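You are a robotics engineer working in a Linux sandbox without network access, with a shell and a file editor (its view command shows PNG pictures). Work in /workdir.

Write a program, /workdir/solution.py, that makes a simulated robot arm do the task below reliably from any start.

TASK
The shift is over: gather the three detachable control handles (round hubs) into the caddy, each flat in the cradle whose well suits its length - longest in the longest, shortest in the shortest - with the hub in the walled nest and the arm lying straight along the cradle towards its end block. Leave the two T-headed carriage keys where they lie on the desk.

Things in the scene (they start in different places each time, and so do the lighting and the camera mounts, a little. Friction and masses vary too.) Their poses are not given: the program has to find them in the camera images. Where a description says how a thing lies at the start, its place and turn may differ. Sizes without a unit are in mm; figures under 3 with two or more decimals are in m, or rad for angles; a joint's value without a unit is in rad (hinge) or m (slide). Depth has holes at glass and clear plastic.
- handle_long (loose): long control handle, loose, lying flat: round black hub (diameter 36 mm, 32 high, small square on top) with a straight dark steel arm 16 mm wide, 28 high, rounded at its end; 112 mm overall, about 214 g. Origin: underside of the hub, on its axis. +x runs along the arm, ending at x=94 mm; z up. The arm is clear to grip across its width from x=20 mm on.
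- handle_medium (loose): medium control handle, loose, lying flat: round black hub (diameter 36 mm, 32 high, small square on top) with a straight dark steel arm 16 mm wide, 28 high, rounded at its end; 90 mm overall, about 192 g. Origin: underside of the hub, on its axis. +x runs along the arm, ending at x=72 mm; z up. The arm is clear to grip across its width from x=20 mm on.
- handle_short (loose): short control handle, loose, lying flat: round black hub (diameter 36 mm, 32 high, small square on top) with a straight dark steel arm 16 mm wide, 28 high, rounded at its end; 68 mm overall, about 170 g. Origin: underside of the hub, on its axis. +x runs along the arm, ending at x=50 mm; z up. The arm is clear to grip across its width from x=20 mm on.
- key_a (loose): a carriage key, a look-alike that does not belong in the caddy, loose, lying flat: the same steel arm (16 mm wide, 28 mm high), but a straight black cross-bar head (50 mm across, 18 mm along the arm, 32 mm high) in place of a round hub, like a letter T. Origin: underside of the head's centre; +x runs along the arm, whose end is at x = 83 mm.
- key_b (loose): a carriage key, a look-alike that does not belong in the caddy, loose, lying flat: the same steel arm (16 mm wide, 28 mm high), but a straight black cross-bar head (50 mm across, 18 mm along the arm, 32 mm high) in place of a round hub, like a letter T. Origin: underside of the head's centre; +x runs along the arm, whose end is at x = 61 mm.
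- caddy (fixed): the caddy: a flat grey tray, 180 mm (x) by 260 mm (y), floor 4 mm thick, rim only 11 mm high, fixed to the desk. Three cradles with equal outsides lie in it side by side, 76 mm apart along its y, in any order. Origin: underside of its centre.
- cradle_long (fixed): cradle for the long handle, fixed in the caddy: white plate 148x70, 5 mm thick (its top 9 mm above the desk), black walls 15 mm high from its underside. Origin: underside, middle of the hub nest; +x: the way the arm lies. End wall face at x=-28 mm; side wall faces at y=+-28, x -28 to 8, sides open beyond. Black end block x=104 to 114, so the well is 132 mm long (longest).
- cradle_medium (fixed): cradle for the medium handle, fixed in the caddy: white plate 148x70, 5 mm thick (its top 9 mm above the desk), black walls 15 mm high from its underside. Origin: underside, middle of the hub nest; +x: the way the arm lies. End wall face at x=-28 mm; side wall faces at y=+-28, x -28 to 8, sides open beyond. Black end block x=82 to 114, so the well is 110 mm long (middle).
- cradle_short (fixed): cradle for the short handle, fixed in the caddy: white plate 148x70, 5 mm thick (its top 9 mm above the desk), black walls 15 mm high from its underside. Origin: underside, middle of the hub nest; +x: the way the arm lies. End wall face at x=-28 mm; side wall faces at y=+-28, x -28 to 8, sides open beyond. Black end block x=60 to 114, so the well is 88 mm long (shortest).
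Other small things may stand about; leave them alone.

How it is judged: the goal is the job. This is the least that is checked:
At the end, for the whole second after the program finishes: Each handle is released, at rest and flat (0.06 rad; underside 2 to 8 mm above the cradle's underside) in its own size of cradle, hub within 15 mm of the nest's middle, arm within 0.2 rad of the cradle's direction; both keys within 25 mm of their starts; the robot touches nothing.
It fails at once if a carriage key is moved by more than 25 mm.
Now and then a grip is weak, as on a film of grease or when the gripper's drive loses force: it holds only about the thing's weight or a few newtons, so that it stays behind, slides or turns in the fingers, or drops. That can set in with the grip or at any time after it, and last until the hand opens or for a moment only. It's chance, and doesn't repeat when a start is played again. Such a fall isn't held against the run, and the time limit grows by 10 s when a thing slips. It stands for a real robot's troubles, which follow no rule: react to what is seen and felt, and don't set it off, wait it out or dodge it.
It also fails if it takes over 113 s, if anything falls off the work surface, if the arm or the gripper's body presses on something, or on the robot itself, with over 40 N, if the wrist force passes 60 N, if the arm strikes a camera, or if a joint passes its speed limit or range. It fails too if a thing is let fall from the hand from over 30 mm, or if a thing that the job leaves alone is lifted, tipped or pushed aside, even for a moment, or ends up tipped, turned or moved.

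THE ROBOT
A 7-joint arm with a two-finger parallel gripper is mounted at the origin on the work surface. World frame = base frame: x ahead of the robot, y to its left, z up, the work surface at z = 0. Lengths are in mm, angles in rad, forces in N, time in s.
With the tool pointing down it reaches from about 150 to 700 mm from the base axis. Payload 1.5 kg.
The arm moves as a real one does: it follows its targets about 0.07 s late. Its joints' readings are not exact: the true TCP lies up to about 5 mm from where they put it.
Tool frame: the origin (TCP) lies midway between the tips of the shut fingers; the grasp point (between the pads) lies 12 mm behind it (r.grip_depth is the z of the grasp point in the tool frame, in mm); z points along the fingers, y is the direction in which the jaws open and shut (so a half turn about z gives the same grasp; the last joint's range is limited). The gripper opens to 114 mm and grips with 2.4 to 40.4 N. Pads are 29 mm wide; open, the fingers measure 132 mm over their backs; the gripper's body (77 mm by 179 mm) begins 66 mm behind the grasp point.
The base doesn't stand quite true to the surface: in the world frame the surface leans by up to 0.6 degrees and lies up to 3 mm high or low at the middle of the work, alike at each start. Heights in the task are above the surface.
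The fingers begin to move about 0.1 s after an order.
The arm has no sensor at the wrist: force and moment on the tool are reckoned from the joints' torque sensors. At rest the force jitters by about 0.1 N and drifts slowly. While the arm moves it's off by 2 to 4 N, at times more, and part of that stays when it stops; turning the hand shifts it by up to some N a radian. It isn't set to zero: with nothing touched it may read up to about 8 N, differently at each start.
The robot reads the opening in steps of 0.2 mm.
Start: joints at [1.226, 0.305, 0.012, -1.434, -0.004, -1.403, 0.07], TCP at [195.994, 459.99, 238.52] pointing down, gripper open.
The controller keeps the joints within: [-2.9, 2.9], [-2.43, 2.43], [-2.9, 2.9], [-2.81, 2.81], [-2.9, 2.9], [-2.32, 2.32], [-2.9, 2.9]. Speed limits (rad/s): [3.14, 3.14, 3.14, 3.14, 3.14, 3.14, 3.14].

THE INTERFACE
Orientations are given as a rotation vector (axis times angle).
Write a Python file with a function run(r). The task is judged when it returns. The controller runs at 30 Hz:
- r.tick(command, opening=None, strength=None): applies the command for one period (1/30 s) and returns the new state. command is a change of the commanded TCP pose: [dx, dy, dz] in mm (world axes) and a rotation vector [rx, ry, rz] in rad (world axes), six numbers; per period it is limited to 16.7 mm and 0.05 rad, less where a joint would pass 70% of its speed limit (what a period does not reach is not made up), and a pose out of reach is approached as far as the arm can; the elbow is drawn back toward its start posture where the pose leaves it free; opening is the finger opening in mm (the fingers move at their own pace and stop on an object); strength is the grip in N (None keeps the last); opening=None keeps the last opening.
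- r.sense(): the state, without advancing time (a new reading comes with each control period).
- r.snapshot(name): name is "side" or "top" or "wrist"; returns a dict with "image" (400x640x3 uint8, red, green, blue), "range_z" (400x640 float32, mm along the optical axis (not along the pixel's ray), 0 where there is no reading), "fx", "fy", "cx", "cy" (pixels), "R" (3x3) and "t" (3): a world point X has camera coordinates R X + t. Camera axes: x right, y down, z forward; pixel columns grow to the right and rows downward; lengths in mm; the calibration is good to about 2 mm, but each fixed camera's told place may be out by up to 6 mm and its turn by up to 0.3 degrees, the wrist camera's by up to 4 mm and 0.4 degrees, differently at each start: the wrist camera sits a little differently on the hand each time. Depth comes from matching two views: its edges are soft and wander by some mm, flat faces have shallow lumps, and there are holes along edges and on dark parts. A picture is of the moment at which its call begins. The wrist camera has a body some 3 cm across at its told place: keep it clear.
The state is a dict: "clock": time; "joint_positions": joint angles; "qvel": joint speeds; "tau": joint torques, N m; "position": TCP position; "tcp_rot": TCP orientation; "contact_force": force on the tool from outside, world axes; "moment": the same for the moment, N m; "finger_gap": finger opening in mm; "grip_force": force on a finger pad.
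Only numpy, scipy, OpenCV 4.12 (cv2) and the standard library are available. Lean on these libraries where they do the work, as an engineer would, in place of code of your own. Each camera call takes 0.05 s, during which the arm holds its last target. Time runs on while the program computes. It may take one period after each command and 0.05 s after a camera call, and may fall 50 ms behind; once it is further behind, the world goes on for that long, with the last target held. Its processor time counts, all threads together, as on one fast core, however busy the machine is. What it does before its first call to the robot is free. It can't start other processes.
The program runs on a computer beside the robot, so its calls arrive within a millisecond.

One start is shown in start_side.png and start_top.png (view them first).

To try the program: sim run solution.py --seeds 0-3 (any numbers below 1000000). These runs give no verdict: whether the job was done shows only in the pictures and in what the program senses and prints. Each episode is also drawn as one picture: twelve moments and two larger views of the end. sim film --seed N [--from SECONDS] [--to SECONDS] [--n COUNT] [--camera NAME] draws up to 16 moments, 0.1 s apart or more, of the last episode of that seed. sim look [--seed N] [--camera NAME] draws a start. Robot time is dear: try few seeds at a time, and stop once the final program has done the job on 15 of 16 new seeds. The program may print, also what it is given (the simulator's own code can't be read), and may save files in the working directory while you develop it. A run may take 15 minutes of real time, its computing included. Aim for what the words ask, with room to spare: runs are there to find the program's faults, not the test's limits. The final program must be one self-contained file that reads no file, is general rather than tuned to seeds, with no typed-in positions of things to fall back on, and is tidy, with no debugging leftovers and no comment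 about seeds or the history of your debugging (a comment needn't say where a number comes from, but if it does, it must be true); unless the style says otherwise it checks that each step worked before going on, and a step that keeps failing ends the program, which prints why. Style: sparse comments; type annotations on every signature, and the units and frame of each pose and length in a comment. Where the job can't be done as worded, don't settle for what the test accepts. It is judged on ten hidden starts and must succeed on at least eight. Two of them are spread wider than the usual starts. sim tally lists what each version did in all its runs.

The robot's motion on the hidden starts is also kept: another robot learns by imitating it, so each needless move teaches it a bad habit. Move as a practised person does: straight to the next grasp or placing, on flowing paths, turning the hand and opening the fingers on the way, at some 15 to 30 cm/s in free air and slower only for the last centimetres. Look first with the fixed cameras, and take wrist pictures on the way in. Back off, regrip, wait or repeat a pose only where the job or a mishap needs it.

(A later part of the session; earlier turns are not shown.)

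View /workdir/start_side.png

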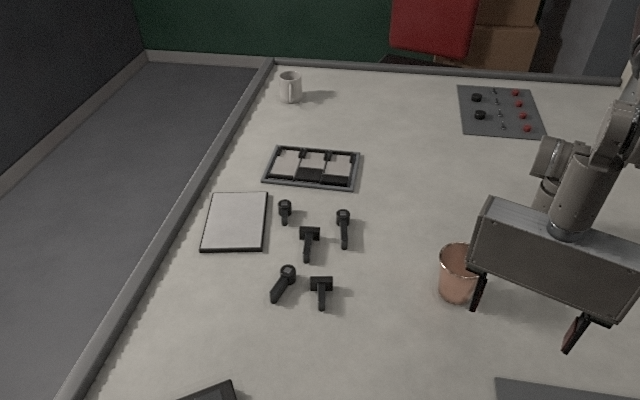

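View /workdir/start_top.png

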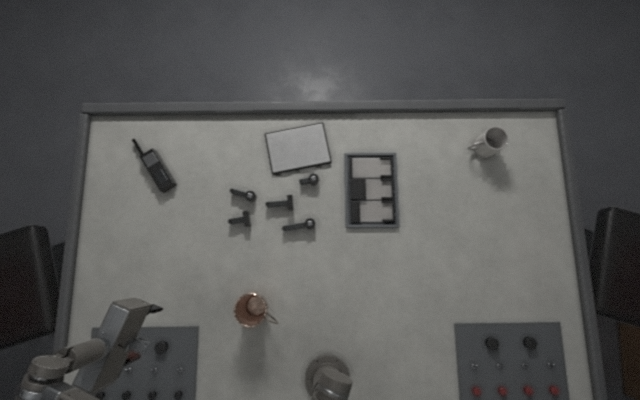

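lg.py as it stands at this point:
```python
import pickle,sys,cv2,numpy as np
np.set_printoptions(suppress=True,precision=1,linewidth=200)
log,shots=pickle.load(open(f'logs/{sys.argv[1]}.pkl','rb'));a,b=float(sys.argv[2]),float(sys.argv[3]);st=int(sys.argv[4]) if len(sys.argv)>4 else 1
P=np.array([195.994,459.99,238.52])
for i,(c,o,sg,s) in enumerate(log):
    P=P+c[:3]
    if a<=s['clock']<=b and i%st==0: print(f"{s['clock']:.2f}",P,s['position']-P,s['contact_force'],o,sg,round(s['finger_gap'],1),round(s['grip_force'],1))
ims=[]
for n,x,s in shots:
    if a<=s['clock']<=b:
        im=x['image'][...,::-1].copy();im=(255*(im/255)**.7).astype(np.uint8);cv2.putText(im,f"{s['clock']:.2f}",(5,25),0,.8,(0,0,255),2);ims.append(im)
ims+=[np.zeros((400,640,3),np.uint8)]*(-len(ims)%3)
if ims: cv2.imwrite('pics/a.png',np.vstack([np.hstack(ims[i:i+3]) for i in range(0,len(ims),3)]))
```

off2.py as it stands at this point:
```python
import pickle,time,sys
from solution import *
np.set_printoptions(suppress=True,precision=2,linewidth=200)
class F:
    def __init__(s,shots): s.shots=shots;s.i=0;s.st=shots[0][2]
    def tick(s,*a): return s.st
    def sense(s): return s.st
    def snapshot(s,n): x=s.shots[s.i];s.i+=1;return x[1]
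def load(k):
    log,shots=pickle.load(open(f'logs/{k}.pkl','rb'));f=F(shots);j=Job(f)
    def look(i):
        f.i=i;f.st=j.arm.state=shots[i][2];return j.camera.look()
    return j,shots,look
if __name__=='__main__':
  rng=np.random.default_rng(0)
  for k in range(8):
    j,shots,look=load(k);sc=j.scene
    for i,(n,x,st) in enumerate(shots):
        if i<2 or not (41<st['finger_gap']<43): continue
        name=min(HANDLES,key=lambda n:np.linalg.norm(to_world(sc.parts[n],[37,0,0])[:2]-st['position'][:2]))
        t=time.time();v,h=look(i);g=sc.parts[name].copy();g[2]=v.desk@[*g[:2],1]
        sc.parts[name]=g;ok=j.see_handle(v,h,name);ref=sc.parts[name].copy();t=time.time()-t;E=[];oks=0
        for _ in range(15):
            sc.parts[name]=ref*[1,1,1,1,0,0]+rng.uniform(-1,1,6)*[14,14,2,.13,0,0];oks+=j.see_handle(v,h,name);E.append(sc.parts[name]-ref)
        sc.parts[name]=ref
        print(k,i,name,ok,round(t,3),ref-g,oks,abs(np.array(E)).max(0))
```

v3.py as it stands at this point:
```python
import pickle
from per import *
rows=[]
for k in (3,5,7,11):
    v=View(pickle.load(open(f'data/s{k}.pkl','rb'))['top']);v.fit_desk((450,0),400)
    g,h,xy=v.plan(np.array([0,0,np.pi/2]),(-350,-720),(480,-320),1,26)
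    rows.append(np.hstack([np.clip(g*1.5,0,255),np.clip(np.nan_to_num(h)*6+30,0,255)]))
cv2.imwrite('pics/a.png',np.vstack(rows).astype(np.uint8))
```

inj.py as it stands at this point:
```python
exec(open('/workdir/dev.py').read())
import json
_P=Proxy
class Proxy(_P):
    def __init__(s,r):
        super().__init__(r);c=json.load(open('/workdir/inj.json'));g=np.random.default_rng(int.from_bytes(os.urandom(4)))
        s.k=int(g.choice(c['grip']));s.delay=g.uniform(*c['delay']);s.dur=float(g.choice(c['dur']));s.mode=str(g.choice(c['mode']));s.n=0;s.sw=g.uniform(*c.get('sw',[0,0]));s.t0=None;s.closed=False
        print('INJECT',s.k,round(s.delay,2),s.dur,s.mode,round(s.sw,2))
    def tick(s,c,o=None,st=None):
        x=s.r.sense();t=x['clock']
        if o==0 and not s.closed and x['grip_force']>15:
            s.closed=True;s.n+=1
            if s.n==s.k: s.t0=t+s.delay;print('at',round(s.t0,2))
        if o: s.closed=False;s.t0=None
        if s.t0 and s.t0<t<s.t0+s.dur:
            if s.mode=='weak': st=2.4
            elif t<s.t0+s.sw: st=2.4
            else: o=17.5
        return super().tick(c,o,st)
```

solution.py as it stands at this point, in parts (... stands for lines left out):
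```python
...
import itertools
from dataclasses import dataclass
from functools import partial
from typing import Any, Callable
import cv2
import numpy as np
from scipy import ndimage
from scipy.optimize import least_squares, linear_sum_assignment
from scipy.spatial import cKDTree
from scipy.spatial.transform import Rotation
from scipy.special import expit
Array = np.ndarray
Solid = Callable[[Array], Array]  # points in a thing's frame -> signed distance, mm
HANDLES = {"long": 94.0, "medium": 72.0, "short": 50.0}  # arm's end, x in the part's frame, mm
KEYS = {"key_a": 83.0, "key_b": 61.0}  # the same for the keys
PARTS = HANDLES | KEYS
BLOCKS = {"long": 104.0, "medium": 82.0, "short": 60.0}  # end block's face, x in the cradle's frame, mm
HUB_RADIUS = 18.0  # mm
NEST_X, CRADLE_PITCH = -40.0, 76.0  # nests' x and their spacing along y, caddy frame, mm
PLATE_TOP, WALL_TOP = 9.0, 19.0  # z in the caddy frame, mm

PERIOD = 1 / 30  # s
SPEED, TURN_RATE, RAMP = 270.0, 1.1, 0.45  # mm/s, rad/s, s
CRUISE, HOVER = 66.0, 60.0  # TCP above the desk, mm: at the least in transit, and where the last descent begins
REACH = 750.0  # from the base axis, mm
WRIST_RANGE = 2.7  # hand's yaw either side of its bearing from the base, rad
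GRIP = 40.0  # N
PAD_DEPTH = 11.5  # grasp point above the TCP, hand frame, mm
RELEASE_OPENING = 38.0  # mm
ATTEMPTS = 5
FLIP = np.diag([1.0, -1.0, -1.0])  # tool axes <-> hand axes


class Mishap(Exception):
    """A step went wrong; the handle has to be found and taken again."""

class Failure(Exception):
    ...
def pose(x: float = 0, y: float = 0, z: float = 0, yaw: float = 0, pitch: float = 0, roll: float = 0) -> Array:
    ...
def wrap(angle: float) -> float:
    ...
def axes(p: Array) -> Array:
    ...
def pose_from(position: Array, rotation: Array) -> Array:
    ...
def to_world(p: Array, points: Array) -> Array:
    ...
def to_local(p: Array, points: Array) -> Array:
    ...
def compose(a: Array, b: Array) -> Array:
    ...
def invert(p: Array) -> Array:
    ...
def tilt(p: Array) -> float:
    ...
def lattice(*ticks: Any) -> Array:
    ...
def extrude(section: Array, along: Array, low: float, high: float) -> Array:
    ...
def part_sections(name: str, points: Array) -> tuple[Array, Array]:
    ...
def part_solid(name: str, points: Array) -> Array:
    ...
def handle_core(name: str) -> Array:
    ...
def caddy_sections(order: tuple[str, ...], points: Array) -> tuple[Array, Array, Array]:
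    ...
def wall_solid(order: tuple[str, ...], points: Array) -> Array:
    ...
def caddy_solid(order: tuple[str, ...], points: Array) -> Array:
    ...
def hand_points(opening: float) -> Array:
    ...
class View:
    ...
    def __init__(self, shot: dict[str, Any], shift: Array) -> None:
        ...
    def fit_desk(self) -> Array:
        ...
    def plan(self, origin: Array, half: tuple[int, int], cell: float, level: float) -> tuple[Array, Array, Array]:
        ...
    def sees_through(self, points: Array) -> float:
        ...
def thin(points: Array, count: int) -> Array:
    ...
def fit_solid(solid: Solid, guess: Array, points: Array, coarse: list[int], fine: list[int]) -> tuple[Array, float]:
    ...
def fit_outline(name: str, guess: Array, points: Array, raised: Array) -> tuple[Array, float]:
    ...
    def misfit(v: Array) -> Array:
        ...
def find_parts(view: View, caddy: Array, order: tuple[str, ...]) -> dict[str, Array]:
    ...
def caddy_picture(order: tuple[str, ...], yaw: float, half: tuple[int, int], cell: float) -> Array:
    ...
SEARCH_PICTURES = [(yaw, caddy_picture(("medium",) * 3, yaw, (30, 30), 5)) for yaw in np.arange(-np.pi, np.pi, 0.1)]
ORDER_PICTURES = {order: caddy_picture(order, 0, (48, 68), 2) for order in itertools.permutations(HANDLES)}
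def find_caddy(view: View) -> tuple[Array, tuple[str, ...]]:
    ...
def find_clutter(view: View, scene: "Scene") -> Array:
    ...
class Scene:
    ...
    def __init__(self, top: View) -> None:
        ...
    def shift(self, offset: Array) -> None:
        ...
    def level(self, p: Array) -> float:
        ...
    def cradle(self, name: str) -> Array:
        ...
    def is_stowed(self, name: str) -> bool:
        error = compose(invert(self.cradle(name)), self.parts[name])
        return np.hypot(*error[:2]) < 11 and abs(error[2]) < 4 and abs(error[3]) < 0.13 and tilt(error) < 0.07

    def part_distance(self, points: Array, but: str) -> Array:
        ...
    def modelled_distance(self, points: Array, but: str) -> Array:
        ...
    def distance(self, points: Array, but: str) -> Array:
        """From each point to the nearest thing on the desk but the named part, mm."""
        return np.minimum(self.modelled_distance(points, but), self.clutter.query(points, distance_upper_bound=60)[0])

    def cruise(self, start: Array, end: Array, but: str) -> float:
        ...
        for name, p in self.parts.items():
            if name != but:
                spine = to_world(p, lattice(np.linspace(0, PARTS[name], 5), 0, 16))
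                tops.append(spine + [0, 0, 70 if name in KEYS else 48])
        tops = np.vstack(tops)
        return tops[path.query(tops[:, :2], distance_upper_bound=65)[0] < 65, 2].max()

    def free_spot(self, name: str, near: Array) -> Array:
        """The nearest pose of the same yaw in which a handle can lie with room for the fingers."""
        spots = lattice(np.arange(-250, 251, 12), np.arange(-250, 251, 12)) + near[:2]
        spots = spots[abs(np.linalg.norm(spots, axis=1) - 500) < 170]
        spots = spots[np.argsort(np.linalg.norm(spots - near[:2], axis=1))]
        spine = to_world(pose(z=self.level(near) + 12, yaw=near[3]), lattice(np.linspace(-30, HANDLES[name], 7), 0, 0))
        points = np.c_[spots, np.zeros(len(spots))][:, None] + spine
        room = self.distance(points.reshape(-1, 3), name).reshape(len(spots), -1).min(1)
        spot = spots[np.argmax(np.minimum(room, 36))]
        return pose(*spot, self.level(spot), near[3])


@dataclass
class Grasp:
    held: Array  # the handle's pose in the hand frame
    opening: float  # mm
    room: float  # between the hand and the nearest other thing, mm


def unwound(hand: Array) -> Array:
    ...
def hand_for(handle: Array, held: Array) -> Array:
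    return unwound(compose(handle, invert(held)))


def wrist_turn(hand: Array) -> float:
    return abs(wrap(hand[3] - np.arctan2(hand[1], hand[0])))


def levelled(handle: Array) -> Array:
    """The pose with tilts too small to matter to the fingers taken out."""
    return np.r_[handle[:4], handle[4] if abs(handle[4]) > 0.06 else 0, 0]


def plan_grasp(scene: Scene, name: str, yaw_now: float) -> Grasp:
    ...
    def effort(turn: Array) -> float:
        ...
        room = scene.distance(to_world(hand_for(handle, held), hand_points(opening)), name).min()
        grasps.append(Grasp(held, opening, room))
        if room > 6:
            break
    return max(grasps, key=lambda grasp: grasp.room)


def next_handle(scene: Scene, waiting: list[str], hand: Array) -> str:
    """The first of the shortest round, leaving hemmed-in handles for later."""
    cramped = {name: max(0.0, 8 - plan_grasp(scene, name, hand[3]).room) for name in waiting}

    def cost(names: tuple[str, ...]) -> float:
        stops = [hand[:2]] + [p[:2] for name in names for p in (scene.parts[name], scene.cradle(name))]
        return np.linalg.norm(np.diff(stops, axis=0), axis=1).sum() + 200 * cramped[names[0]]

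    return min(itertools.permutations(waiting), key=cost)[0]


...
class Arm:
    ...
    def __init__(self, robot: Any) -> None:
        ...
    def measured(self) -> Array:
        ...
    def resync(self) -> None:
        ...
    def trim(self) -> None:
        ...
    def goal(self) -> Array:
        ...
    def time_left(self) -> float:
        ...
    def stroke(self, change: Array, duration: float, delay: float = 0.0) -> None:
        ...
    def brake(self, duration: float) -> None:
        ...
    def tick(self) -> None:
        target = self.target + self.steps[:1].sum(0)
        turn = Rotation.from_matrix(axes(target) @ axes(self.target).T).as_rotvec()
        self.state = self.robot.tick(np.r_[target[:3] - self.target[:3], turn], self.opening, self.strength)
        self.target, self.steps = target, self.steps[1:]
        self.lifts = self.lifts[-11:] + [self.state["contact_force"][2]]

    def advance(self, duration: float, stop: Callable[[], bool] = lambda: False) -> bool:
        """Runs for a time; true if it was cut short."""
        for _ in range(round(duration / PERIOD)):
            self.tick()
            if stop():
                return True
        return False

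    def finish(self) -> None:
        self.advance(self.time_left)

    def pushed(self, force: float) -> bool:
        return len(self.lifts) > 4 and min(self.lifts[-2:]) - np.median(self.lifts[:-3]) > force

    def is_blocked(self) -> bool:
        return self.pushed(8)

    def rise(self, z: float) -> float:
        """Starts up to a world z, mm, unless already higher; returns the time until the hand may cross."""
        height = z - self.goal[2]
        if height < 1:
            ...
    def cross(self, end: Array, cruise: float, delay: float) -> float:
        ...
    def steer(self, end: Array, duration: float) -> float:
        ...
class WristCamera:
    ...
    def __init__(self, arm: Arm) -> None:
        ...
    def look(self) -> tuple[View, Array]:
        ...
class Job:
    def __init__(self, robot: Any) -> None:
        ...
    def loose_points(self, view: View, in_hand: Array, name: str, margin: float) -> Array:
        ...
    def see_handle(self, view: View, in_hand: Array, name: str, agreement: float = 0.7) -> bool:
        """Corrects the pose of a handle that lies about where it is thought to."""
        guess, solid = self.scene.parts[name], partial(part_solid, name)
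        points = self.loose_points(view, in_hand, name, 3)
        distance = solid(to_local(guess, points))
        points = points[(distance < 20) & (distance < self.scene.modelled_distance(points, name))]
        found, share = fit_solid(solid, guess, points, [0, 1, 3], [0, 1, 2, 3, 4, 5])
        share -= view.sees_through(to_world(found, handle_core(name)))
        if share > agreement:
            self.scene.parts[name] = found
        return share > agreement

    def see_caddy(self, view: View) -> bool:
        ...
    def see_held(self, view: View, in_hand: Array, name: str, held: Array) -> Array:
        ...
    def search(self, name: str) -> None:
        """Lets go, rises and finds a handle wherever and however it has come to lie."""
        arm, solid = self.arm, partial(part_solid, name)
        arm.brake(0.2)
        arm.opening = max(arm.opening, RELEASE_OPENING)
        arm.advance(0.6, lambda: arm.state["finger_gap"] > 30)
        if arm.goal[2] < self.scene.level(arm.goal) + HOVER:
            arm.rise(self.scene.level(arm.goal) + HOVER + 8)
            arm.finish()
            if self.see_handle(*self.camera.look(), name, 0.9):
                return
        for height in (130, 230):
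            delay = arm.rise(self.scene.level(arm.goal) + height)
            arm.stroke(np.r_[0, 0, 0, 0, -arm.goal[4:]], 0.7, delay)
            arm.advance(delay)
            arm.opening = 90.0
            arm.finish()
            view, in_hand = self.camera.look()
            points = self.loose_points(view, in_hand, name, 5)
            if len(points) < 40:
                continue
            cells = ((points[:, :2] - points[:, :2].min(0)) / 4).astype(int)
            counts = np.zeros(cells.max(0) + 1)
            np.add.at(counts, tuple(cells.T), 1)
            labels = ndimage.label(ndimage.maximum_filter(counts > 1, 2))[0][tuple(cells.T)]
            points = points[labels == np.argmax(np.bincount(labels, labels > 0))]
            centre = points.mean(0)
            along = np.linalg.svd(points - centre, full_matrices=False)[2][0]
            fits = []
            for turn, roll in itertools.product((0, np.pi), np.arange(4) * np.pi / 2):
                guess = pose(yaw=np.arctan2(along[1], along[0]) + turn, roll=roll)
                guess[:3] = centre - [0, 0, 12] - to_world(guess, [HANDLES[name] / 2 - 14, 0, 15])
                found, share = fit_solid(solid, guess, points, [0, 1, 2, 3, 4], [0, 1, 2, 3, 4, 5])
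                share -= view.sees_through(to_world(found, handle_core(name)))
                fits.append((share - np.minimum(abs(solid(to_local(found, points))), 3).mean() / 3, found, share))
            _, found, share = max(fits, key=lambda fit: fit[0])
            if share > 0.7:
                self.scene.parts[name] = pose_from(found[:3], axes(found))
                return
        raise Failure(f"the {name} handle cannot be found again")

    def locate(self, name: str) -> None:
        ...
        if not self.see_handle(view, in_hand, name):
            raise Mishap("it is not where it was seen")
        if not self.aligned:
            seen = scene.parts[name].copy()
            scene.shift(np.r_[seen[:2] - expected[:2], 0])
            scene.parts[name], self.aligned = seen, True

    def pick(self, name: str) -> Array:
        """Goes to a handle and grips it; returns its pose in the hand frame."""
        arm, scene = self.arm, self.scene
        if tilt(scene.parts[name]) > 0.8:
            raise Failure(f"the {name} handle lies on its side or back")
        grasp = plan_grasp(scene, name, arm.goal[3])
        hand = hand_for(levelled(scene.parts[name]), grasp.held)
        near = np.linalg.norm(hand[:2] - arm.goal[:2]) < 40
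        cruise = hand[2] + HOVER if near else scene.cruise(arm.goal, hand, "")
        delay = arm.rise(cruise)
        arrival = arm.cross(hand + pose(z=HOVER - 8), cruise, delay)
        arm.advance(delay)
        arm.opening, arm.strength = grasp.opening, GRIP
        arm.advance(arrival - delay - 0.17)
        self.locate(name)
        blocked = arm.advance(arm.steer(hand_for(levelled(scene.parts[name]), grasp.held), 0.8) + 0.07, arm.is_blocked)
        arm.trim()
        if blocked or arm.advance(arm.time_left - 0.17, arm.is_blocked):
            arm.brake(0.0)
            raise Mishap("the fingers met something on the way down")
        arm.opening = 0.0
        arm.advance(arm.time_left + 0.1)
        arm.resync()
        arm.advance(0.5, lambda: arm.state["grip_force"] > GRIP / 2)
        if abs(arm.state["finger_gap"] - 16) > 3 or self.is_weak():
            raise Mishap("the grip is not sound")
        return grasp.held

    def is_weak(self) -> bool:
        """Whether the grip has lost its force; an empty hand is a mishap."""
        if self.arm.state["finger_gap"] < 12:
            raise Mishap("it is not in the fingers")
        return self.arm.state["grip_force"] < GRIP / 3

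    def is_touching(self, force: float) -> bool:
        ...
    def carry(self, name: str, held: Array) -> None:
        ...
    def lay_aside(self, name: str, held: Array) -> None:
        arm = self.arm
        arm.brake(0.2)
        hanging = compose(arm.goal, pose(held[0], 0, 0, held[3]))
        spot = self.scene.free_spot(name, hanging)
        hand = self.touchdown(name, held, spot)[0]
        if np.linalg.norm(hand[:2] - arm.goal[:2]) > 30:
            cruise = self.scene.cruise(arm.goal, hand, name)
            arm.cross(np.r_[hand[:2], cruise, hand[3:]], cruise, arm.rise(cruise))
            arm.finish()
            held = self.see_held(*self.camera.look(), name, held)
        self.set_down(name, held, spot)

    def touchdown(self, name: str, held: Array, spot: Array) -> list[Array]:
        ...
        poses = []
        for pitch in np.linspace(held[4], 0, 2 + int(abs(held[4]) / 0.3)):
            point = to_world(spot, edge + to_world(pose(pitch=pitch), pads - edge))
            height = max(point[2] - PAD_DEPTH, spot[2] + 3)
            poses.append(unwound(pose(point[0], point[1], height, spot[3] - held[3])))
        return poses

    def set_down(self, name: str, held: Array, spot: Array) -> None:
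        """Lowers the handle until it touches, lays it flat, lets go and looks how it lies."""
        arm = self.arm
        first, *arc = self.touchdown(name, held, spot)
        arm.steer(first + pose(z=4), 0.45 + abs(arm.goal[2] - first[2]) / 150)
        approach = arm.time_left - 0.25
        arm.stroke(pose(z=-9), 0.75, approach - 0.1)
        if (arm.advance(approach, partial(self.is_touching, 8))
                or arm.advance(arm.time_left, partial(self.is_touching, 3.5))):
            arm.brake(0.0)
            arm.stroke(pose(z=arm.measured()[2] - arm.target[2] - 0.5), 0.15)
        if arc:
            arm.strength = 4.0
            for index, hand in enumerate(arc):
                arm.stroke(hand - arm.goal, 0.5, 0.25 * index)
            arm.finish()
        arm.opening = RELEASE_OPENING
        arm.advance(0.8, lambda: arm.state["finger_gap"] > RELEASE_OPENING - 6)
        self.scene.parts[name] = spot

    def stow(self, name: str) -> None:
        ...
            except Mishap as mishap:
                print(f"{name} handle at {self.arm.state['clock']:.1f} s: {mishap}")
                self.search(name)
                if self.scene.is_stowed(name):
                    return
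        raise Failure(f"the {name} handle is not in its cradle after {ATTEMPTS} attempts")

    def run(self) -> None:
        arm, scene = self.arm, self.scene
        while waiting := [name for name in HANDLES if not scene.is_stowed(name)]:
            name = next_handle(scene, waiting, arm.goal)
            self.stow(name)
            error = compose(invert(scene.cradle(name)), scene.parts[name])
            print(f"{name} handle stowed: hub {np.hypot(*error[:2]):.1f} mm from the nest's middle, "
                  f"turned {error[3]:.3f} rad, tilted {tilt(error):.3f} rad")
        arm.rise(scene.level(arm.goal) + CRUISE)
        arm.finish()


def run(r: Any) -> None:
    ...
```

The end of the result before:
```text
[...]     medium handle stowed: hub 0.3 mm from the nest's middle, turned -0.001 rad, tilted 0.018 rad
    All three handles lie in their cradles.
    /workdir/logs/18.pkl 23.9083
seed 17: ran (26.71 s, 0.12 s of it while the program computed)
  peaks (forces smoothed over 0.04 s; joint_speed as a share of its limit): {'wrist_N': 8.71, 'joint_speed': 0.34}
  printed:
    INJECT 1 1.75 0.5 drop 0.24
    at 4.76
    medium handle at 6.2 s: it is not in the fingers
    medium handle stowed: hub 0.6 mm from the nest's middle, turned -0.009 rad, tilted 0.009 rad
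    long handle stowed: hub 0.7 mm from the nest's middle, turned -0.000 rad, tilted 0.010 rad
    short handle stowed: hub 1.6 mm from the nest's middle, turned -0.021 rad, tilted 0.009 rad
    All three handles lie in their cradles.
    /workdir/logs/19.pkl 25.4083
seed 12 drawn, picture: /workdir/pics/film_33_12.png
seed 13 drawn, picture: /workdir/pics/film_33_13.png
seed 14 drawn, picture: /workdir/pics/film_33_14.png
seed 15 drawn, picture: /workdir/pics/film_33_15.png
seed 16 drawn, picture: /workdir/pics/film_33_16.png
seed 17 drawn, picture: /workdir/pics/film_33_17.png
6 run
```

```bash
cd /workdir; python3 - <<'E'
import pickle,cv2,numpy as np
rows=[]
for k,a in ((15,4.0),(14,4.0),(16,5.1),(19,4.8),(17,4.8)):
    log,shots=pickle.load(open(f'logs/{k}.pkl','rb'));ims=[]
    for n,x,s in shots:
        if s['clock']>a and len(ims)<3:
            im=(255*(x['image'][...,::-1]/255)**.7).astype(np.uint8).copy();cv2.putText(im,f"{k} {s['clock']:.2f}",(5,25),0,.8,(0,0,255),2);ims.append(im)
    rows.append(np.hstack(ims+[np.zeros((400,640,3),np.uint8)]*(3-len(ims))))
cv2.imwrite('pics/a.png',np.vstack(rows))
E
```

View /workdir/pics/a.png

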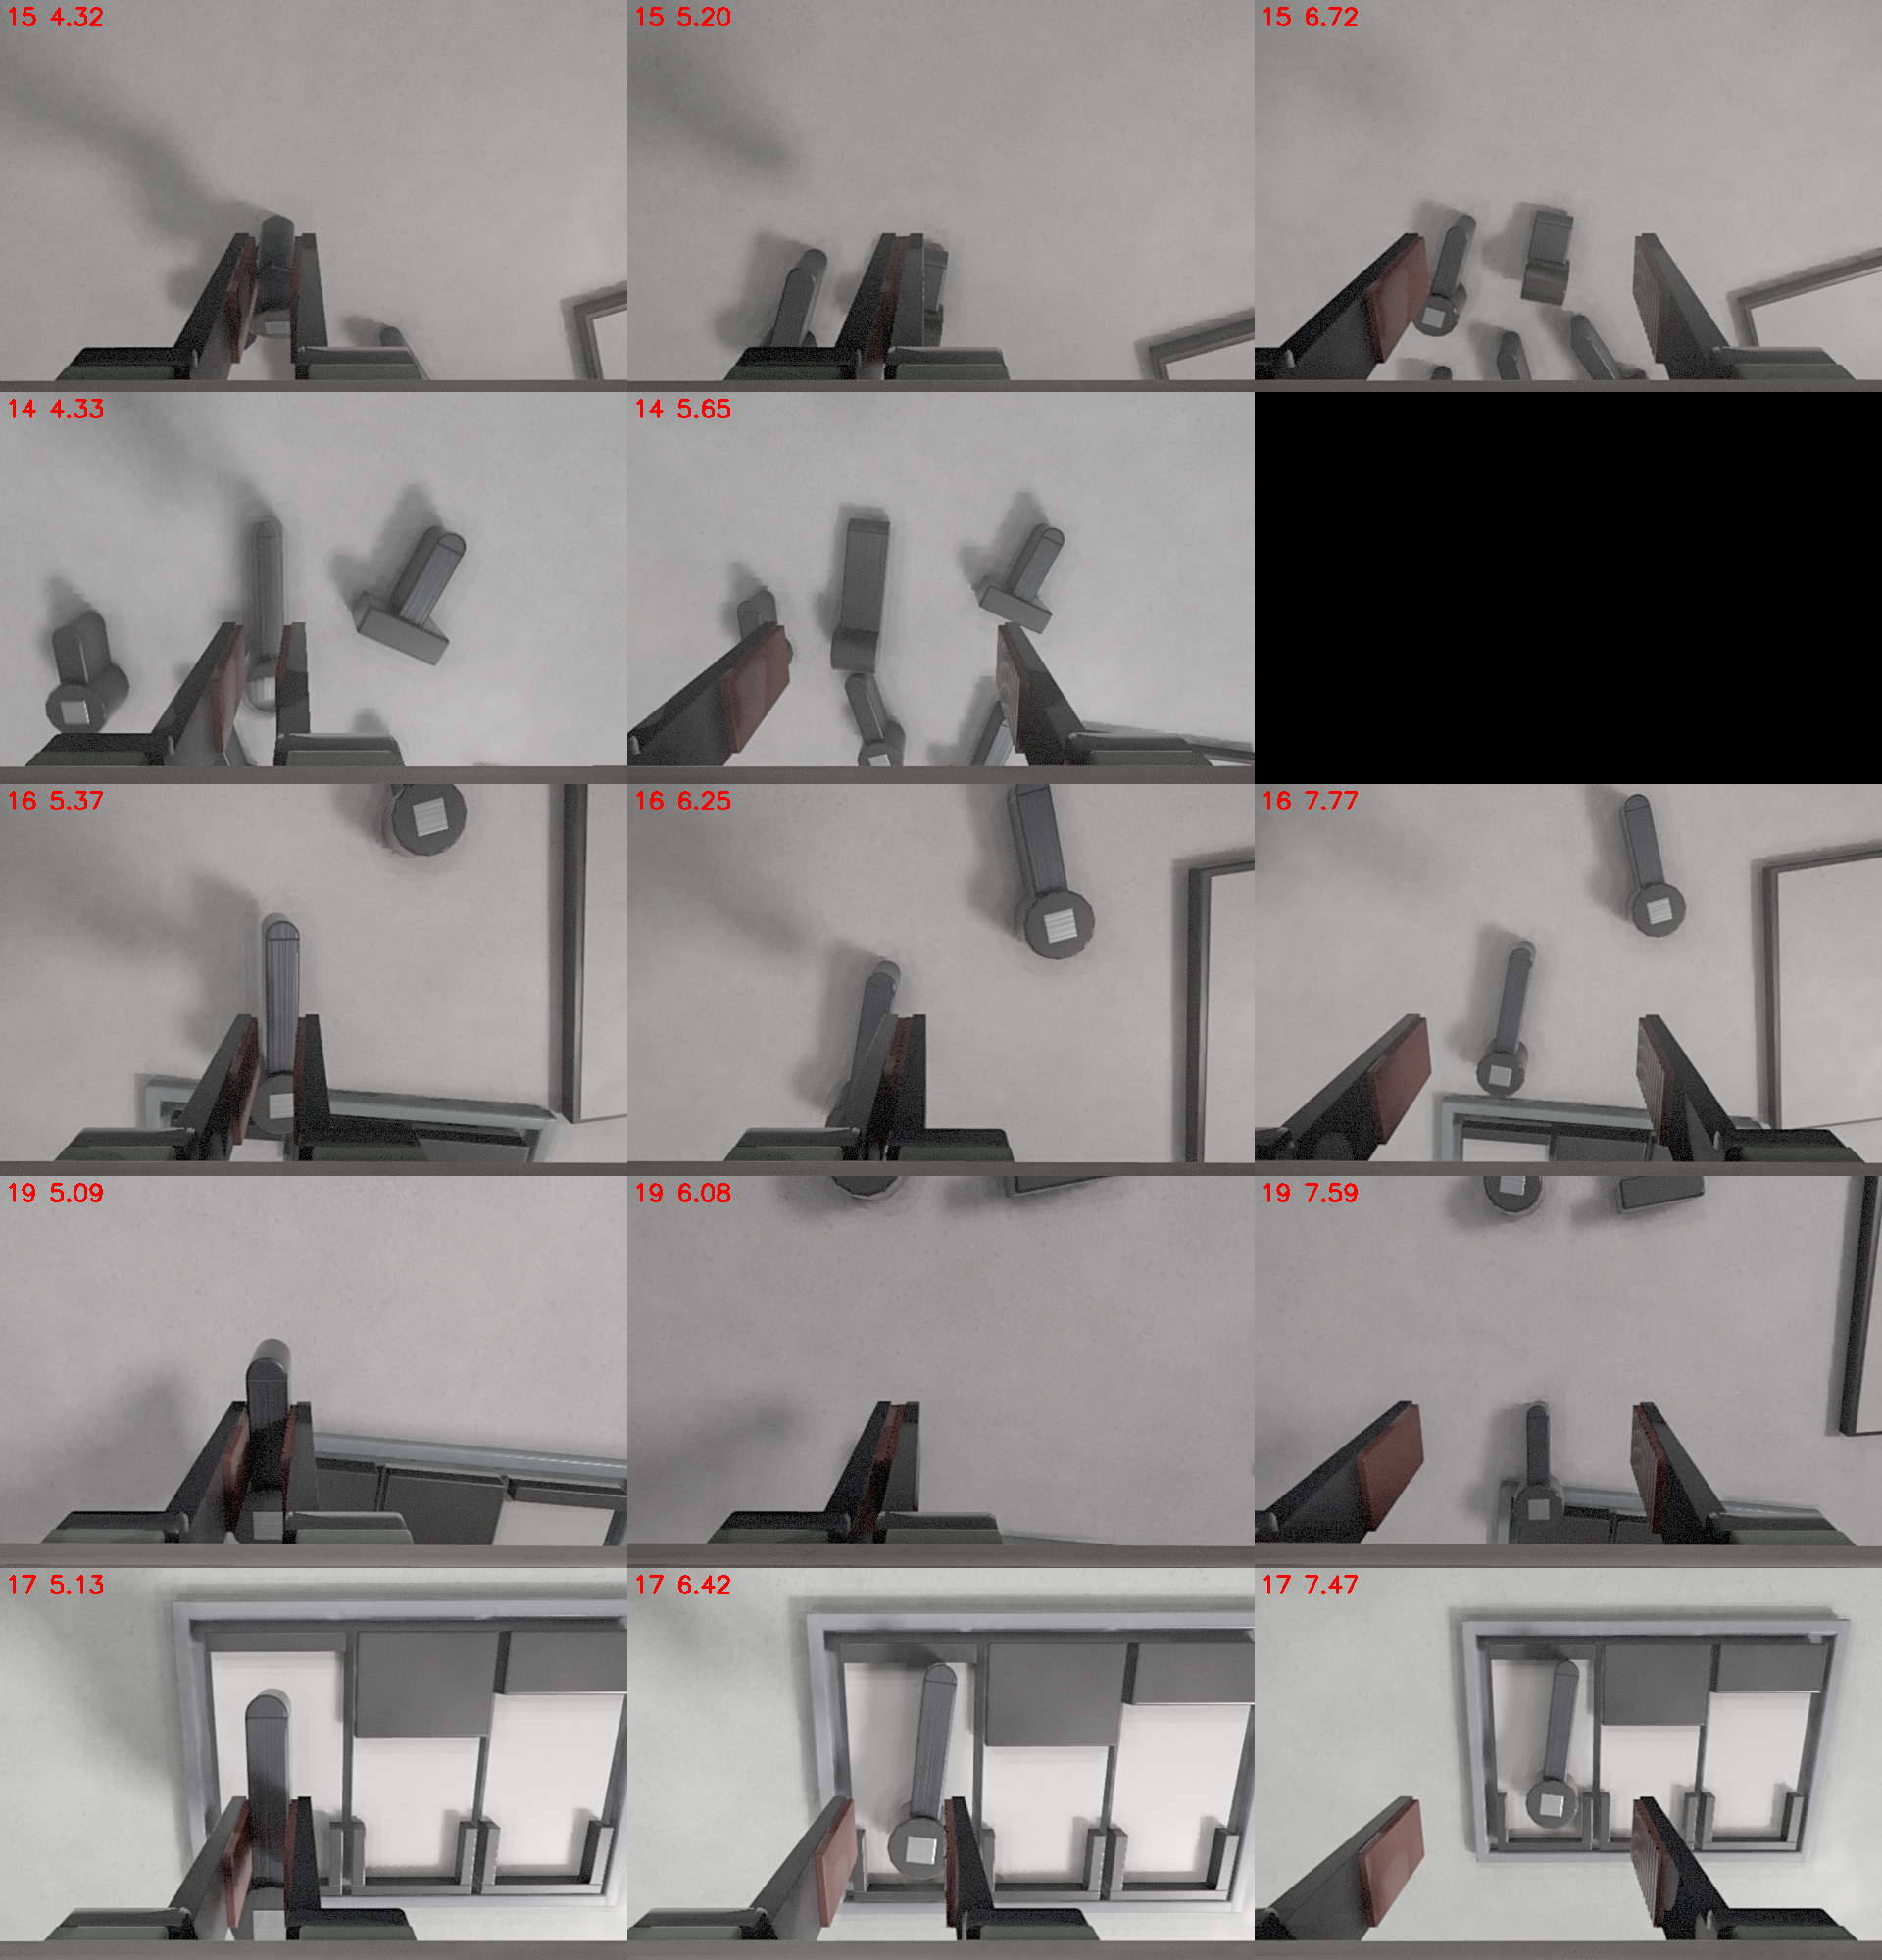

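```bash
cd /workdir; python3 - <<'E'
s=open('solution.py').read()
def rep(a,b):
    global s
    assert s.count(a)==1,(a,s.count(a));s=s.replace(a,b)
def sect(a,b,new):
    global s
    i=s.index(a);j=s.index(b,i);s=s[:i]+new+s[j:]
rep("tilt(error) < 0.07","tilt(error) < 0.05")
rep("RELEASE_OPENING = 38.0  # mm\nATTEMPTS = 5","RELEASE_OPENING, TIPPING_OPENING = 38.0, 58.0  # mm\nATTEMPTS = 6")
sect("    def free_spot","@dataclass",'''    def free_spot(self, name: str, near: Array, room: float) -> Array:
        """The nearest pose of the same yaw in which a handle can lie with room, mm, about its axis."""
        spots = lattice(np.arange(-300, 301, 15), np.arange(-300, 301, 15)) + near[:2]
        spots = spots[(abs(np.linalg.norm(spots, axis=1) - 490) < 160) & (spots[:, 0] > 250)]
        spots = spots[np.argsort(np.linalg.norm(spots - near[:2], axis=1))]
        spine = to_world(pose(z=self.level(near) + 12, yaw=near[3]), lattice(np.linspace(-20, HANDLES[name], 6), 0, 0))
        points = np.c_[spots, np.zeros(len(spots))][:, None] + spine
        rooms = self.distance(points.reshape(-1, 3), name).reshape(len(spots), -1).min(1)
        spot = spots[np.argmax(np.minimum(rooms, room))]
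        return pose(*spot, self.level(spot), near[3])


''')
rep("distance_upper_bound=60)","distance_upper_bound=80)")
sect("def levelled","def next_handle",'''def quarter_turns(handle: Array) -> int:
    """How a handle lies: 0 upright, 1 or 3 on a side, 2 on its back."""
    return round(handle[5] / (np.pi / 2)) % 4


def squared(handle: Array) -> Array:
    """The pose with the tilts taken out that the closing fingers will take out, or will not notice."""
    turned = pose(yaw=handle[3], pitch=handle[4] * (abs(handle[4]) > 0.06), roll=quarter_turns(handle) * np.pi / 2)
    turned[:3] = to_world(handle, [37, 0, 14]) - to_world(turned, [37, 0, 14])
    return turned


def arm_width(handle: Array) -> float:
    """Across the arm as it lies, mm."""
    return 28.0 if quarter_turns(handle) % 2 else 16.0


def plan_grasp(scene: Scene, name: str, yaw_now: float) -> Grasp:
    """A grip across the arm, as near the hub as the neighbours allow."""
    handle = squared(scene.parts[name])

    def effort(turn: Array) -> float:
        pick, place = hand_for(handle * [1, 1, 1, 1, 0, 0], turn), hand_for(scene.cradle(name), turn)
        strained = max(wrist_turn(pick), wrist_turn(place)) > WRIST_RANGE
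        return 100 * strained + abs(pick[3] - yaw_now) + abs(place[3] - pick[3]) + turn[3] / 2

    turn = min((pose(), pose(yaw=np.pi)), key=effort)
    turn[5] = handle[5]
    grasps = []
    depths = (0,) if quarter_turns(handle) % 2 else (6, 0)  # fingertips below the arm's middle, mm
    for depth, along, play in itertools.product(depths, np.arange(37, HANDLES[name] - 8, 8), (26, 20, 14)):
        held = np.r_[[0, 0, depth] - to_world(turn, [along, 0, 14]), turn[3:]]
        opening = arm_width(handle) + play
        room = scene.distance(to_world(hand_for(handle, held), hand_points(opening)), name).min()
        grasps.append(Grasp(held, opening, room))
        if room > 6:
            break
    return max(grasps, key=lambda grasp: grasp.room)


def plan_tipping(scene: Scene, name: str, side: int) -> tuple[list[Array], float]:
    """Hand poses along which one pad rolls a handle a quarter turn towards its left (side 1)
    or right (-1), and the room, mm, that the hand and the handle have for it."""
    handle = scene.parts[name]
    width = 32.0 if quarter_turns(handle) % 2 else 2 * HUB_RADIUS
    hub = to_world(handle, [0, 0, 16])
    base = pose(hub[0], hub[1], scene.level(hub), handle[3])  # under the hub's middle
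    yaw = min((handle[3], handle[3] + np.pi), key=lambda yaw: wrist_turn(pose(*hub, yaw)))
    reach = np.array([-width, 25.0])  # from the edge it rolls over to the pad's tip, (across, up), mm
    tips = [reach - [6, 0]] + [axes(pose(yaw=-angle))[:2, :2] @ reach for angle in np.linspace(0, 1.1, 5)]
    hands = [unwound(pose(*to_world(base, [8, side * (y + (width + TIPPING_OPENING) / 2), z]), yaw)) for y, z in tips]
    landing = to_world(base, lattice(np.linspace(-18, HANDLES[name], 7), side * np.arange(0, 56, 11), 14))
    swept = np.vstack([landing] + [to_world(hand, hand_points(TIPPING_OPENING)) for hand in hands])
    return hands, scene.distance(swept, name).min()


''')
s=s.replace("levelled(","squared(")
rep('''    def finish(self) -> None:
        self.advance(self.time_left)
''','''    def finish(self) -> None:
        self.advance(self.time_left)

    def follow(self, hands: list[Array], interval: float) -> None:
        """Starts through a row of hand poses without stopping at them, one every interval."""
        for index, hand in enumerate(hands):
            self.stroke(hand - self.goal, 2 * interval, interval * index)
''')
rep('''            for index, hand in enumerate(arc):
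                arm.stroke(hand - arm.goal, 0.5, 0.25 * index)
''','''            arm.follow(arc, 0.25)
''')
rep('''        arm.advance(0.6, lambda: arm.state["finger_gap"] > 30)
        if arm.goal[2] < self.scene.level(arm.goal) + HOVER:
''','''        if arm.state["finger_gap"] > 12:
            arm.advance(0.6, lambda: arm.state["finger_gap"] > RELEASE_OPENING - 4)
        if np.linalg.norm(arm.goal[:3] - self.scene.parts[name][:3]) < 80:
''')
sect("    def pick(self","    def is_weak",'''    def approach(self, name: str, hand: Array, opening: float) -> None:
        """Brings the empty hand nearly over a pose and takes a close look at the handle."""
        arm = self.arm
        near = np.linalg.norm(hand[:2] - arm.goal[:2]) < 40
        cruise = hand[2] + HOVER if near else self.scene.cruise(arm.goal, hand, "")
        delay = arm.rise(cruise)
        arrival = arm.cross(np.r_[hand[:2], max(self.scene.level(hand) + HOVER, hand[2] + 40), hand[3:]], cruise, delay)
        arm.advance(delay)
        arm.opening, arm.strength = opening, GRIP
        arm.advance(arrival - delay - 0.17)
        self.locate(name)

    def descend(self, hand: Array) -> None:
        """Takes the empty hand all but the last of the way down to a pose."""
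        arm = self.arm
        blocked = arm.advance(arm.steer(hand, 0.8) + 0.07, arm.is_blocked)
        arm.trim()
        if blocked or arm.advance(arm.time_left - 0.17, arm.is_blocked):
            arm.brake(0.0)
            raise Mishap("the fingers met something on the way down")

    def pick(self, name: str) -> Array:
        """Goes to a handle and grips it; returns its pose in the hand frame."""
        arm, scene = self.arm, self.scene
        grasp = plan_grasp(scene, name, arm.goal[3])
        if grasp.room < 0 or tilt(hand_for(squared(scene.parts[name]), grasp.held)) > 0.8:
            raise Failure(f"the fingers cannot get at the {name} handle")
        self.approach(name, hand_for(squared(scene.parts[name]), grasp.held), grasp.opening)
        self.descend(hand_for(squared(scene.parts[name]), grasp.held))
        arm.opening = 0.0
        arm.advance(arm.time_left + 0.1)
        arm.resync()
        arm.advance(0.5, lambda: arm.state["grip_force"] > GRIP / 2)
        if self.is_weak() or abs(arm.state["finger_gap"] - arm_width(scene.parts[name])) > 5:
            raise Mishap("the grip is not sound")
        return grasp.held

    def turn_over(self, name: str) -> None:
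        """Rolls a fallen handle a quarter turn towards upright, or takes it to where there is room for that."""
        arm, scene = self.arm, self.scene
        handle = scene.parts[name]
        sides = {1: [1], 2: [1, -1], 3: [-1]}[quarter_turns(handle)]
        side = max(sides, key=lambda side: plan_tipping(scene, name, side)[1])
        hands, room = plan_tipping(scene, name, side)
        if room > 6 and to_world(handle, [0, 0, 16])[2] - scene.level(handle) < 22:
            self.approach(name, hands[0], TIPPING_OPENING)
            hands = plan_tipping(scene, name, side)[0]
            self.descend(hands[0])
            arm.follow(hands[1:], 0.22)
            arm.finish()
            return
        held = self.pick(name)
        spot = scene.free_spot(name, handle, 70)
        hand = unwound(np.r_[arm.goal[:2] + spot[:2] - handle[:2], arm.goal[2:]])
        hand[2] += spot[2] + HUB_RADIUS - to_world(handle, [0, 0, 16])[2]
        cruise = scene.cruise(arm.goal, hand, name) + 10
        arm.cross(np.r_[hand[:2], spot[2] + HOVER, hand[3:]], cruise, arm.rise(cruise))
        arm.advance(arm.time_left - 0.3, self.is_weak)
        self.lower(hand)
        scene.parts[name] = compose(arm.goal, held)
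        self.release(arm_width(handle) + 22)

''')
rep("spot = self.scene.free_spot(name, hanging)","spot = self.scene.free_spot(name, hanging, 38)")
rep('''arm.rise(cruise))
            arm.finish()
''','''arm.rise(cruise))
            arm.advance(arm.time_left, self.is_lost)
''')
sect("    def is_weak","    def carry",'''    def check_held(self) -> None:
        if self.arm.state["finger_gap"] < 12:
            raise Mishap("it is not in the fingers")

    def is_weak(self) -> bool:
        self.check_held()
        return self.arm.state["grip_force"] < GRIP / 3

    def is_touching(self, force: float) -> bool:
        self.check_held()
        return self.arm.pushed(force)

''')
rep("arm.advance(arm.time_left, self.is_lost)","arm.advance(arm.time_left, self.check_held)")
rep("arm.advance(arm.time_left - 0.3, self.is_weak)","arm.advance(arm.time_left - 0.3, self.check_held)")
rep("stop: Callable[[], bool] = lambda: False","stop: Callable[[], bool | None] = lambda: False")
sect("    def set_down","    def run(self",'''    def lower(self, hand: Array) -> None:
        """Goes down towards a hand pose until the held handle touches."""
        arm = self.arm
        arm.steer(hand + pose(z=4), 0.45 + abs(arm.goal[2] - hand[2]) / 150)
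        brisk = arm.time_left - 0.25
        arm.stroke(pose(z=-9), 0.75, brisk - 0.1)
        if (arm.advance(brisk, partial(self.is_touching, 8))
                or arm.advance(arm.time_left, partial(self.is_touching, 3.5))):
            arm.brake(0.0)
            arm.stroke(pose(z=arm.measured()[2] - arm.target[2] - 0.5), 0.15)

    def release(self, opening: float) -> None:
        self.arm.opening = opening
        self.arm.advance(0.8, lambda: self.arm.state["finger_gap"] > opening - 6)

    def set_down(self, name: str, held: Array, spot: Array) -> None:
        first, *arc = self.touchdown(name, held, spot)
        self.lower(first)
        if arc:
            self.arm.strength = PIVOT_GRIP
            self.arm.follow(arc, 0.25)
            self.arm.finish()
        self.release(RELEASE_OPENING)
        self.scene.parts[name] = spot

    def stow(self, name: str) -> None:
        for _ in range(ATTEMPTS):
            try:
                if quarter_turns(self.scene.parts[name]):
                    print(f"The {name} handle is not upright: turning it over.")
                    self.turn_over(name)
                else:
                    self.carry(name, self.pick(name))
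                    if not (self.see_handle(*self.camera.look(), name) and self.scene.is_stowed(name)):
                        raise Mishap("it does not lie properly in its cradle")
                    return
            except Mishap as mishap:
                print(f"The {name} handle, at {self.arm.state['clock']:.1f} s: {mishap}.")
            self.search(name)
            if self.scene.is_stowed(name):
                return
        raise Failure(f"the {name} handle is not in its cradle after {ATTEMPTS} attempts")

''')
rep("GRIP = 40.0  # N","GRIP, PIVOT_GRIP = 40.0, 4.0  # N: firm, and light enough for a handle to turn between the pads")
rep("                return\n        for height","                return\n        for height")
rep('''        if share > agreement:
            self.scene.parts[name] = found''','''        if share > agreement:
            self.scene.parts[name] = pose_from(found[:3], axes(found))''')
open('solution.py','w').write(s)
E
cat > tip.py <<'E'
exec(open('/workdir/dev.py').read())
import json
_stow=Job.stow
def stow(self,name):
    c=json.load(open('/workdir/inj.json'));g=np.random.default_rng(int.from_bytes(os.urandom(4)))
    name=max(HANDLES,key=lambda n:min(60,max(plan_tipping(self.scene,n,s)[1] for s in (1,-1)))+g.uniform(0,25))
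    side=max((1,-1),key=lambda s:plan_tipping(self.scene,name,s)[1])
    for k in range(c['tips']):
        hands,room=plan_tipping(self.scene,name,side);print('TIP',name,side,room)
        self.approach(name,hands[0],TIPPING_OPENING);hands=plan_tipping(self.scene,name,side)[0];self.descend(hands[0]);self.arm.follow(hands[1:],.22);self.arm.finish();self.search(name)
        print('NOW',self.scene.parts[name],self.arm.state['clock'])
    _stow(self,name);raise Failure('test done')
Job.stow=stow
E
echo '{"tips":1}' > inj.json; sim run tip.py --seeds 2-4 | grep -v '   fit'
```

```text
seed 2: ran (11.52 s, 0.12 s of it while the program computed)
  peaks (forces smoothed over 0.04 s; joint_speed as a share of its limit): {'wrist_N': 4.32, 'joint_speed': 0.18}
  printed:
    TIP medium -1 77.55667715744346
    NOW [520.23 292.04   3.45   1.27   0.    -0.01] 4.5333
    Stopped: test done.
    /workdir/logs/22.pkl 10.1667
seed 3: ran (11.87 s, 0.11 s of it while the program computed)
  peaks (forces smoothed over 0.04 s; joint_speed as a share of its limit): {'wrist_N': 4.93, 'joint_speed': 0.24}
  printed:
    TIP long 1 60.99814569167201
    NOW [494.98 357.63   5.76   1.48   0.01   0.01] 4.3583
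    Stopped: test done.
    /workdir/logs/21.pkl 10.525
seed 4: ran (11.45 s, 0.12 s of it while the program computed)
  peaks (forces smoothed over 0.04 s; joint_speed as a share of its limit): {'wrist_N': 7.25, 'joint_speed': 0.23}
  printed:
    TIP medium 1 56.93272065608333
    NOW [509.87  -6.96   1.27   1.12   0.01   0.02] 5.1333
    Stopped: test done.
    /workdir/logs/20.pkl 10.1
seed 2 drawn, picture: /workdir/pics/film_36_2.png
seed 3 drawn, picture: /workdir/pics/film_36_3.png
seed 4 drawn, picture: /workdir/pics/film_36_4.png
3 run
```

```bash
cd /workdir; python3 lg.py 22 2.2 4.2 2; sim film --seed 2 --from 2.5 --to 4.0 --n 16 --camera wrist
```

```text
2.23 [531.  299.8  71.4] [-1.7  2.6  2.5] [-0.8  1.4 -4.4] 58.0 40.0 58.0 0.0
2.30 [531.  298.2  68.6] [-1.4  3.1  4. ] [-1.5 -0.3 -2.8] 58.0 40.0 58.0 0.0
2.37 [531.  297.7  64.2] [0.1 2.8 6.7] [ 0.7 -0.8 -3.4] 58.0 40.0 58.0 0.0
2.43 [531.  297.6  58.3] [2.5 2.8 8.2] [ 0.1 -0.6 -5. ] 58.0 40.0 58.0 0.0
2.50 [531.  297.6  51.5] [1.8 0.8 8.4] [ 0.1 -1.1 -5. ] 58.0 40.0 58.0 0.0
2.57 [530.4 297.6  44.7] [ 1.3 -1.3  7.7] [ 0.1 -1.2 -4.1] 58.0 40.0 58.0 0.0
2.63 [528.  297.3  38.8] [ 2.5 -0.7  6.2] [ 2.2 -2.7 -4. ] 58.0 40.0 58.0 0.0
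2.70 [525.6 296.9  34.5] [3.8 0.1 4.3] [ 1.  -1.7 -2.1] 58.0 40.0 58.0 0.0
2.77 [525.1 296.9  31.9] [ 1.7 -0.7  2.5] [ 0.7 -0.  -4.3] 58.0 40.0 58.0 0.0
2.83 [525.5 296.8  30.8] [-1.1 -1.6  0.9] [-2.1 -1.1 -4.7] 58.0 40.0 58.0 0.0
2.90 [526.7 296.4  30.7] [-1.4 -0.3 -0.1] [-0.4  0.1 -5.5] 58.0 40.0 58.0 0.0
2.97 [528.4 295.9  30.7] [-1.8  1.2 -0.9] [ 0.6 -0.4 -5.6] 58.0 40.0 58.0 0.0
3.03 [530.1 295.4  30.9] [-4.3  1.2 -1.6] [ 0.1 -2.1 -5. ] 58.0 40.0 58.0 0.0
3.10 [531.9 294.8  32.1] [-5.9  1.6 -2.4] [-0.  -2.4 -4.5] 58.0 40.0 58.0 0.0
3.17 [534.1 294.2  34.4] [-5.2  2.5 -3.3] [-0.2 -0.5 -4.2] 58.0 40.0 58.0 0.0
3.23 [536.7 293.4  37.2] [-3.6  2.5 -3.4] [-0.1 -1.6 -3.7] 58.0 40.0 58.0 0.0
3.30 [539.6 292.5  39.9] [-3.2  2.3 -2.9] [ 0.1 -1.3 -2.9] 58.0 40.0 58.0 0.0
3.37 [542.8 291.5  42.2] [-3.2  1.8 -2.4] [ 1.3 -0.1 -4. ] 58.0 40.0 58.0 0.0
3.43 [545.8 290.6  44.1] [-2.7  1.4 -1.9] [ 0.1 -1.5 -4.4] 58.0 40.0 58.0 0.0
3.50 [548.5 289.8  45.6] [-2.3  0.9 -1.5] [ 0.1 -3.1 -3.2] 58.0 40.0 58.0 0.0
3.57 [551.5 288.9  46.7] [-2.2  0.2 -1.1] [-0.  -0.1 -3.3] 58.0 40.0 58.0 0.0
3.63 [554.9 287.9  47.7] [-2.5 -0.2 -1. ] [ 0.2 -0.7 -3.5] 58.0 40.0 58.0 0.0
3.70 [558.6 286.8  48.6] [-2.8 -0.3 -0.9] [-0.2 -0.8 -3.7] 58.0 40.0 58.0 0.0
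3.77 [562.4 285.6  49. ] [-2.9 -0.2 -0.5] [-0.9 -0.5 -2.8] 58.0 40.0 58.0 0.0
3.83 [566.2 284.5  49.1] [-2.9 -0.1 -0.1] [-1.3  0.3 -3.1] 58.0 40.0 58.0 0.0
3.90 [569.2 283.6  49.1] [-2.3 -0.3 -0.1] [ 0.3 -0.9 -3. ] 58.0 40.0 58.0 0.0
3.97 [570.8 283.1  49.1] [-0.8 -1.1 -0.1] [ 0.6 -1.4 -4.1] 58.0 40.0 58.0 0.0
4.03 [571.  283.   49.1] [ 0.3 -1.2 -0.2] [ 1.2 -1.9 -4.6] 58.0 40.0 58.0 0.0
4.10 [571.  283.   49.2] [ 0.3 -0.8 -0.2] [ 1.7 -1.8 -3.7] 58.0 40.0 58.0 0.0
4.17 [571.  283.   50.5] [ 0.  -0.3 -1.5] [ 0.2 -1.9 -3.2] 58.0 40.0 58.0 0.0
picture: /workdir/pics/part_2_2.png
```

View /workdir/pics/part_2_2.png

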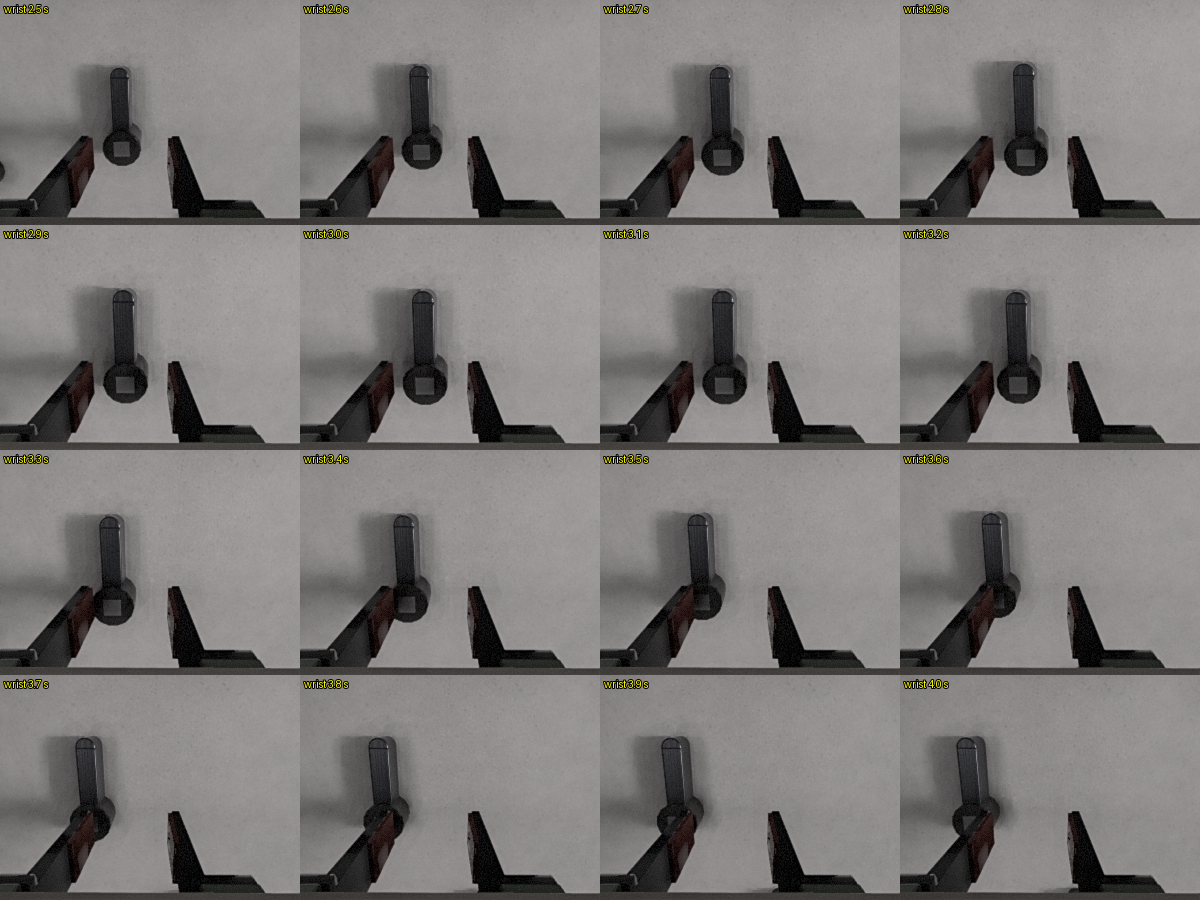

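```bash
cd /workdir; python3 - <<'E'
s=open('solution.py').read()
def rep(a,b):
    global s
    assert s.count(a)==1,(a,s.count(a));s=s.replace(a,b)
def sect(a,b,new):
    global s
    i=s.index(a);j=s.index(b,i);s=s[:i]+new+s[j:]
sect("    reach = np.array([-width","    swept",'''    tips = [(-8, 22), (6, 22), (16, 30), (28, 38), (44, 42)]  # the pad's tip: past the hub's near side, and up, mm
    hands = [unwound(pose(*to_world(base, [8, side * (y + (TIPPING_OPENING - width) / 2), z]), yaw)) for y, z in tips]
    landing = to_world(base, lattice(np.linspace(-18, HANDLES[name], 7), side * np.arange(0, 61, 12), 14))
''')
rep("38.0, 58.0","38.0, 64.0");rep("free_spot(name, handle, 70)","free_spot(name, handle, 76)")
rep("hands[1:], 0.22","hands[1:], 0.25")
open('solution.py','w').write(s)
E
sed -i 's/,.22)/,.25)/' tip.py; sim run tip.py --seeds 2-4 | grep -v '   fit'
```

```text
seed 2: ran (11.54 s, 0.11 s of it while the program computed)
  peaks (forces smoothed over 0.04 s; joint_speed as a share of its limit): {'wrist_N': 5.92, 'joint_speed': 0.18}
  printed:
    TIP medium -1 75.35853964141684
    NOW [532.61 288.88   3.55   1.47   0.    -0.01] 4.525
    Stopped: test done.
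    /workdir/logs/24.pkl 10.1917
seed 3: ran (14.32 s, 0.12 s of it while the program computed)
  peaks (forces smoothed over 0.04 s; joint_speed as a share of its limit): {'wrist_N': 7.19, 'joint_speed': 0.24}
  printed:
    TIP long 1 59.045959702733995
    NOW [485.74 359.5    5.6    1.37   0.01   0.01] 4.3333
    The long handle, at 6.5 s: it is not seen in the hand.
    Stopped: test done.
    /workdir/logs/25.pkl 12.9667
seed 4: ran (11.55 s, 0.12 s of it while the program computed)
  peaks (forces smoothed over 0.04 s; joint_speed as a share of its limit): {'wrist_N': 7.07, 'joint_speed': 0.24}
  printed:
    TIP short -1 35.6051746892816
    NOW [581.   127.82   0.99   1.71   0.01   0.01] 4.9
    Stopped: test done.
    /workdir/logs/23.pkl 10.2
seed 2 drawn, picture: /workdir/pics/film_39_2.png
seed 3 drawn, picture: /workdir/pics/film_39_3.png
seed 4 drawn, picture: /workdir/pics/film_39_4.png
3 run
```

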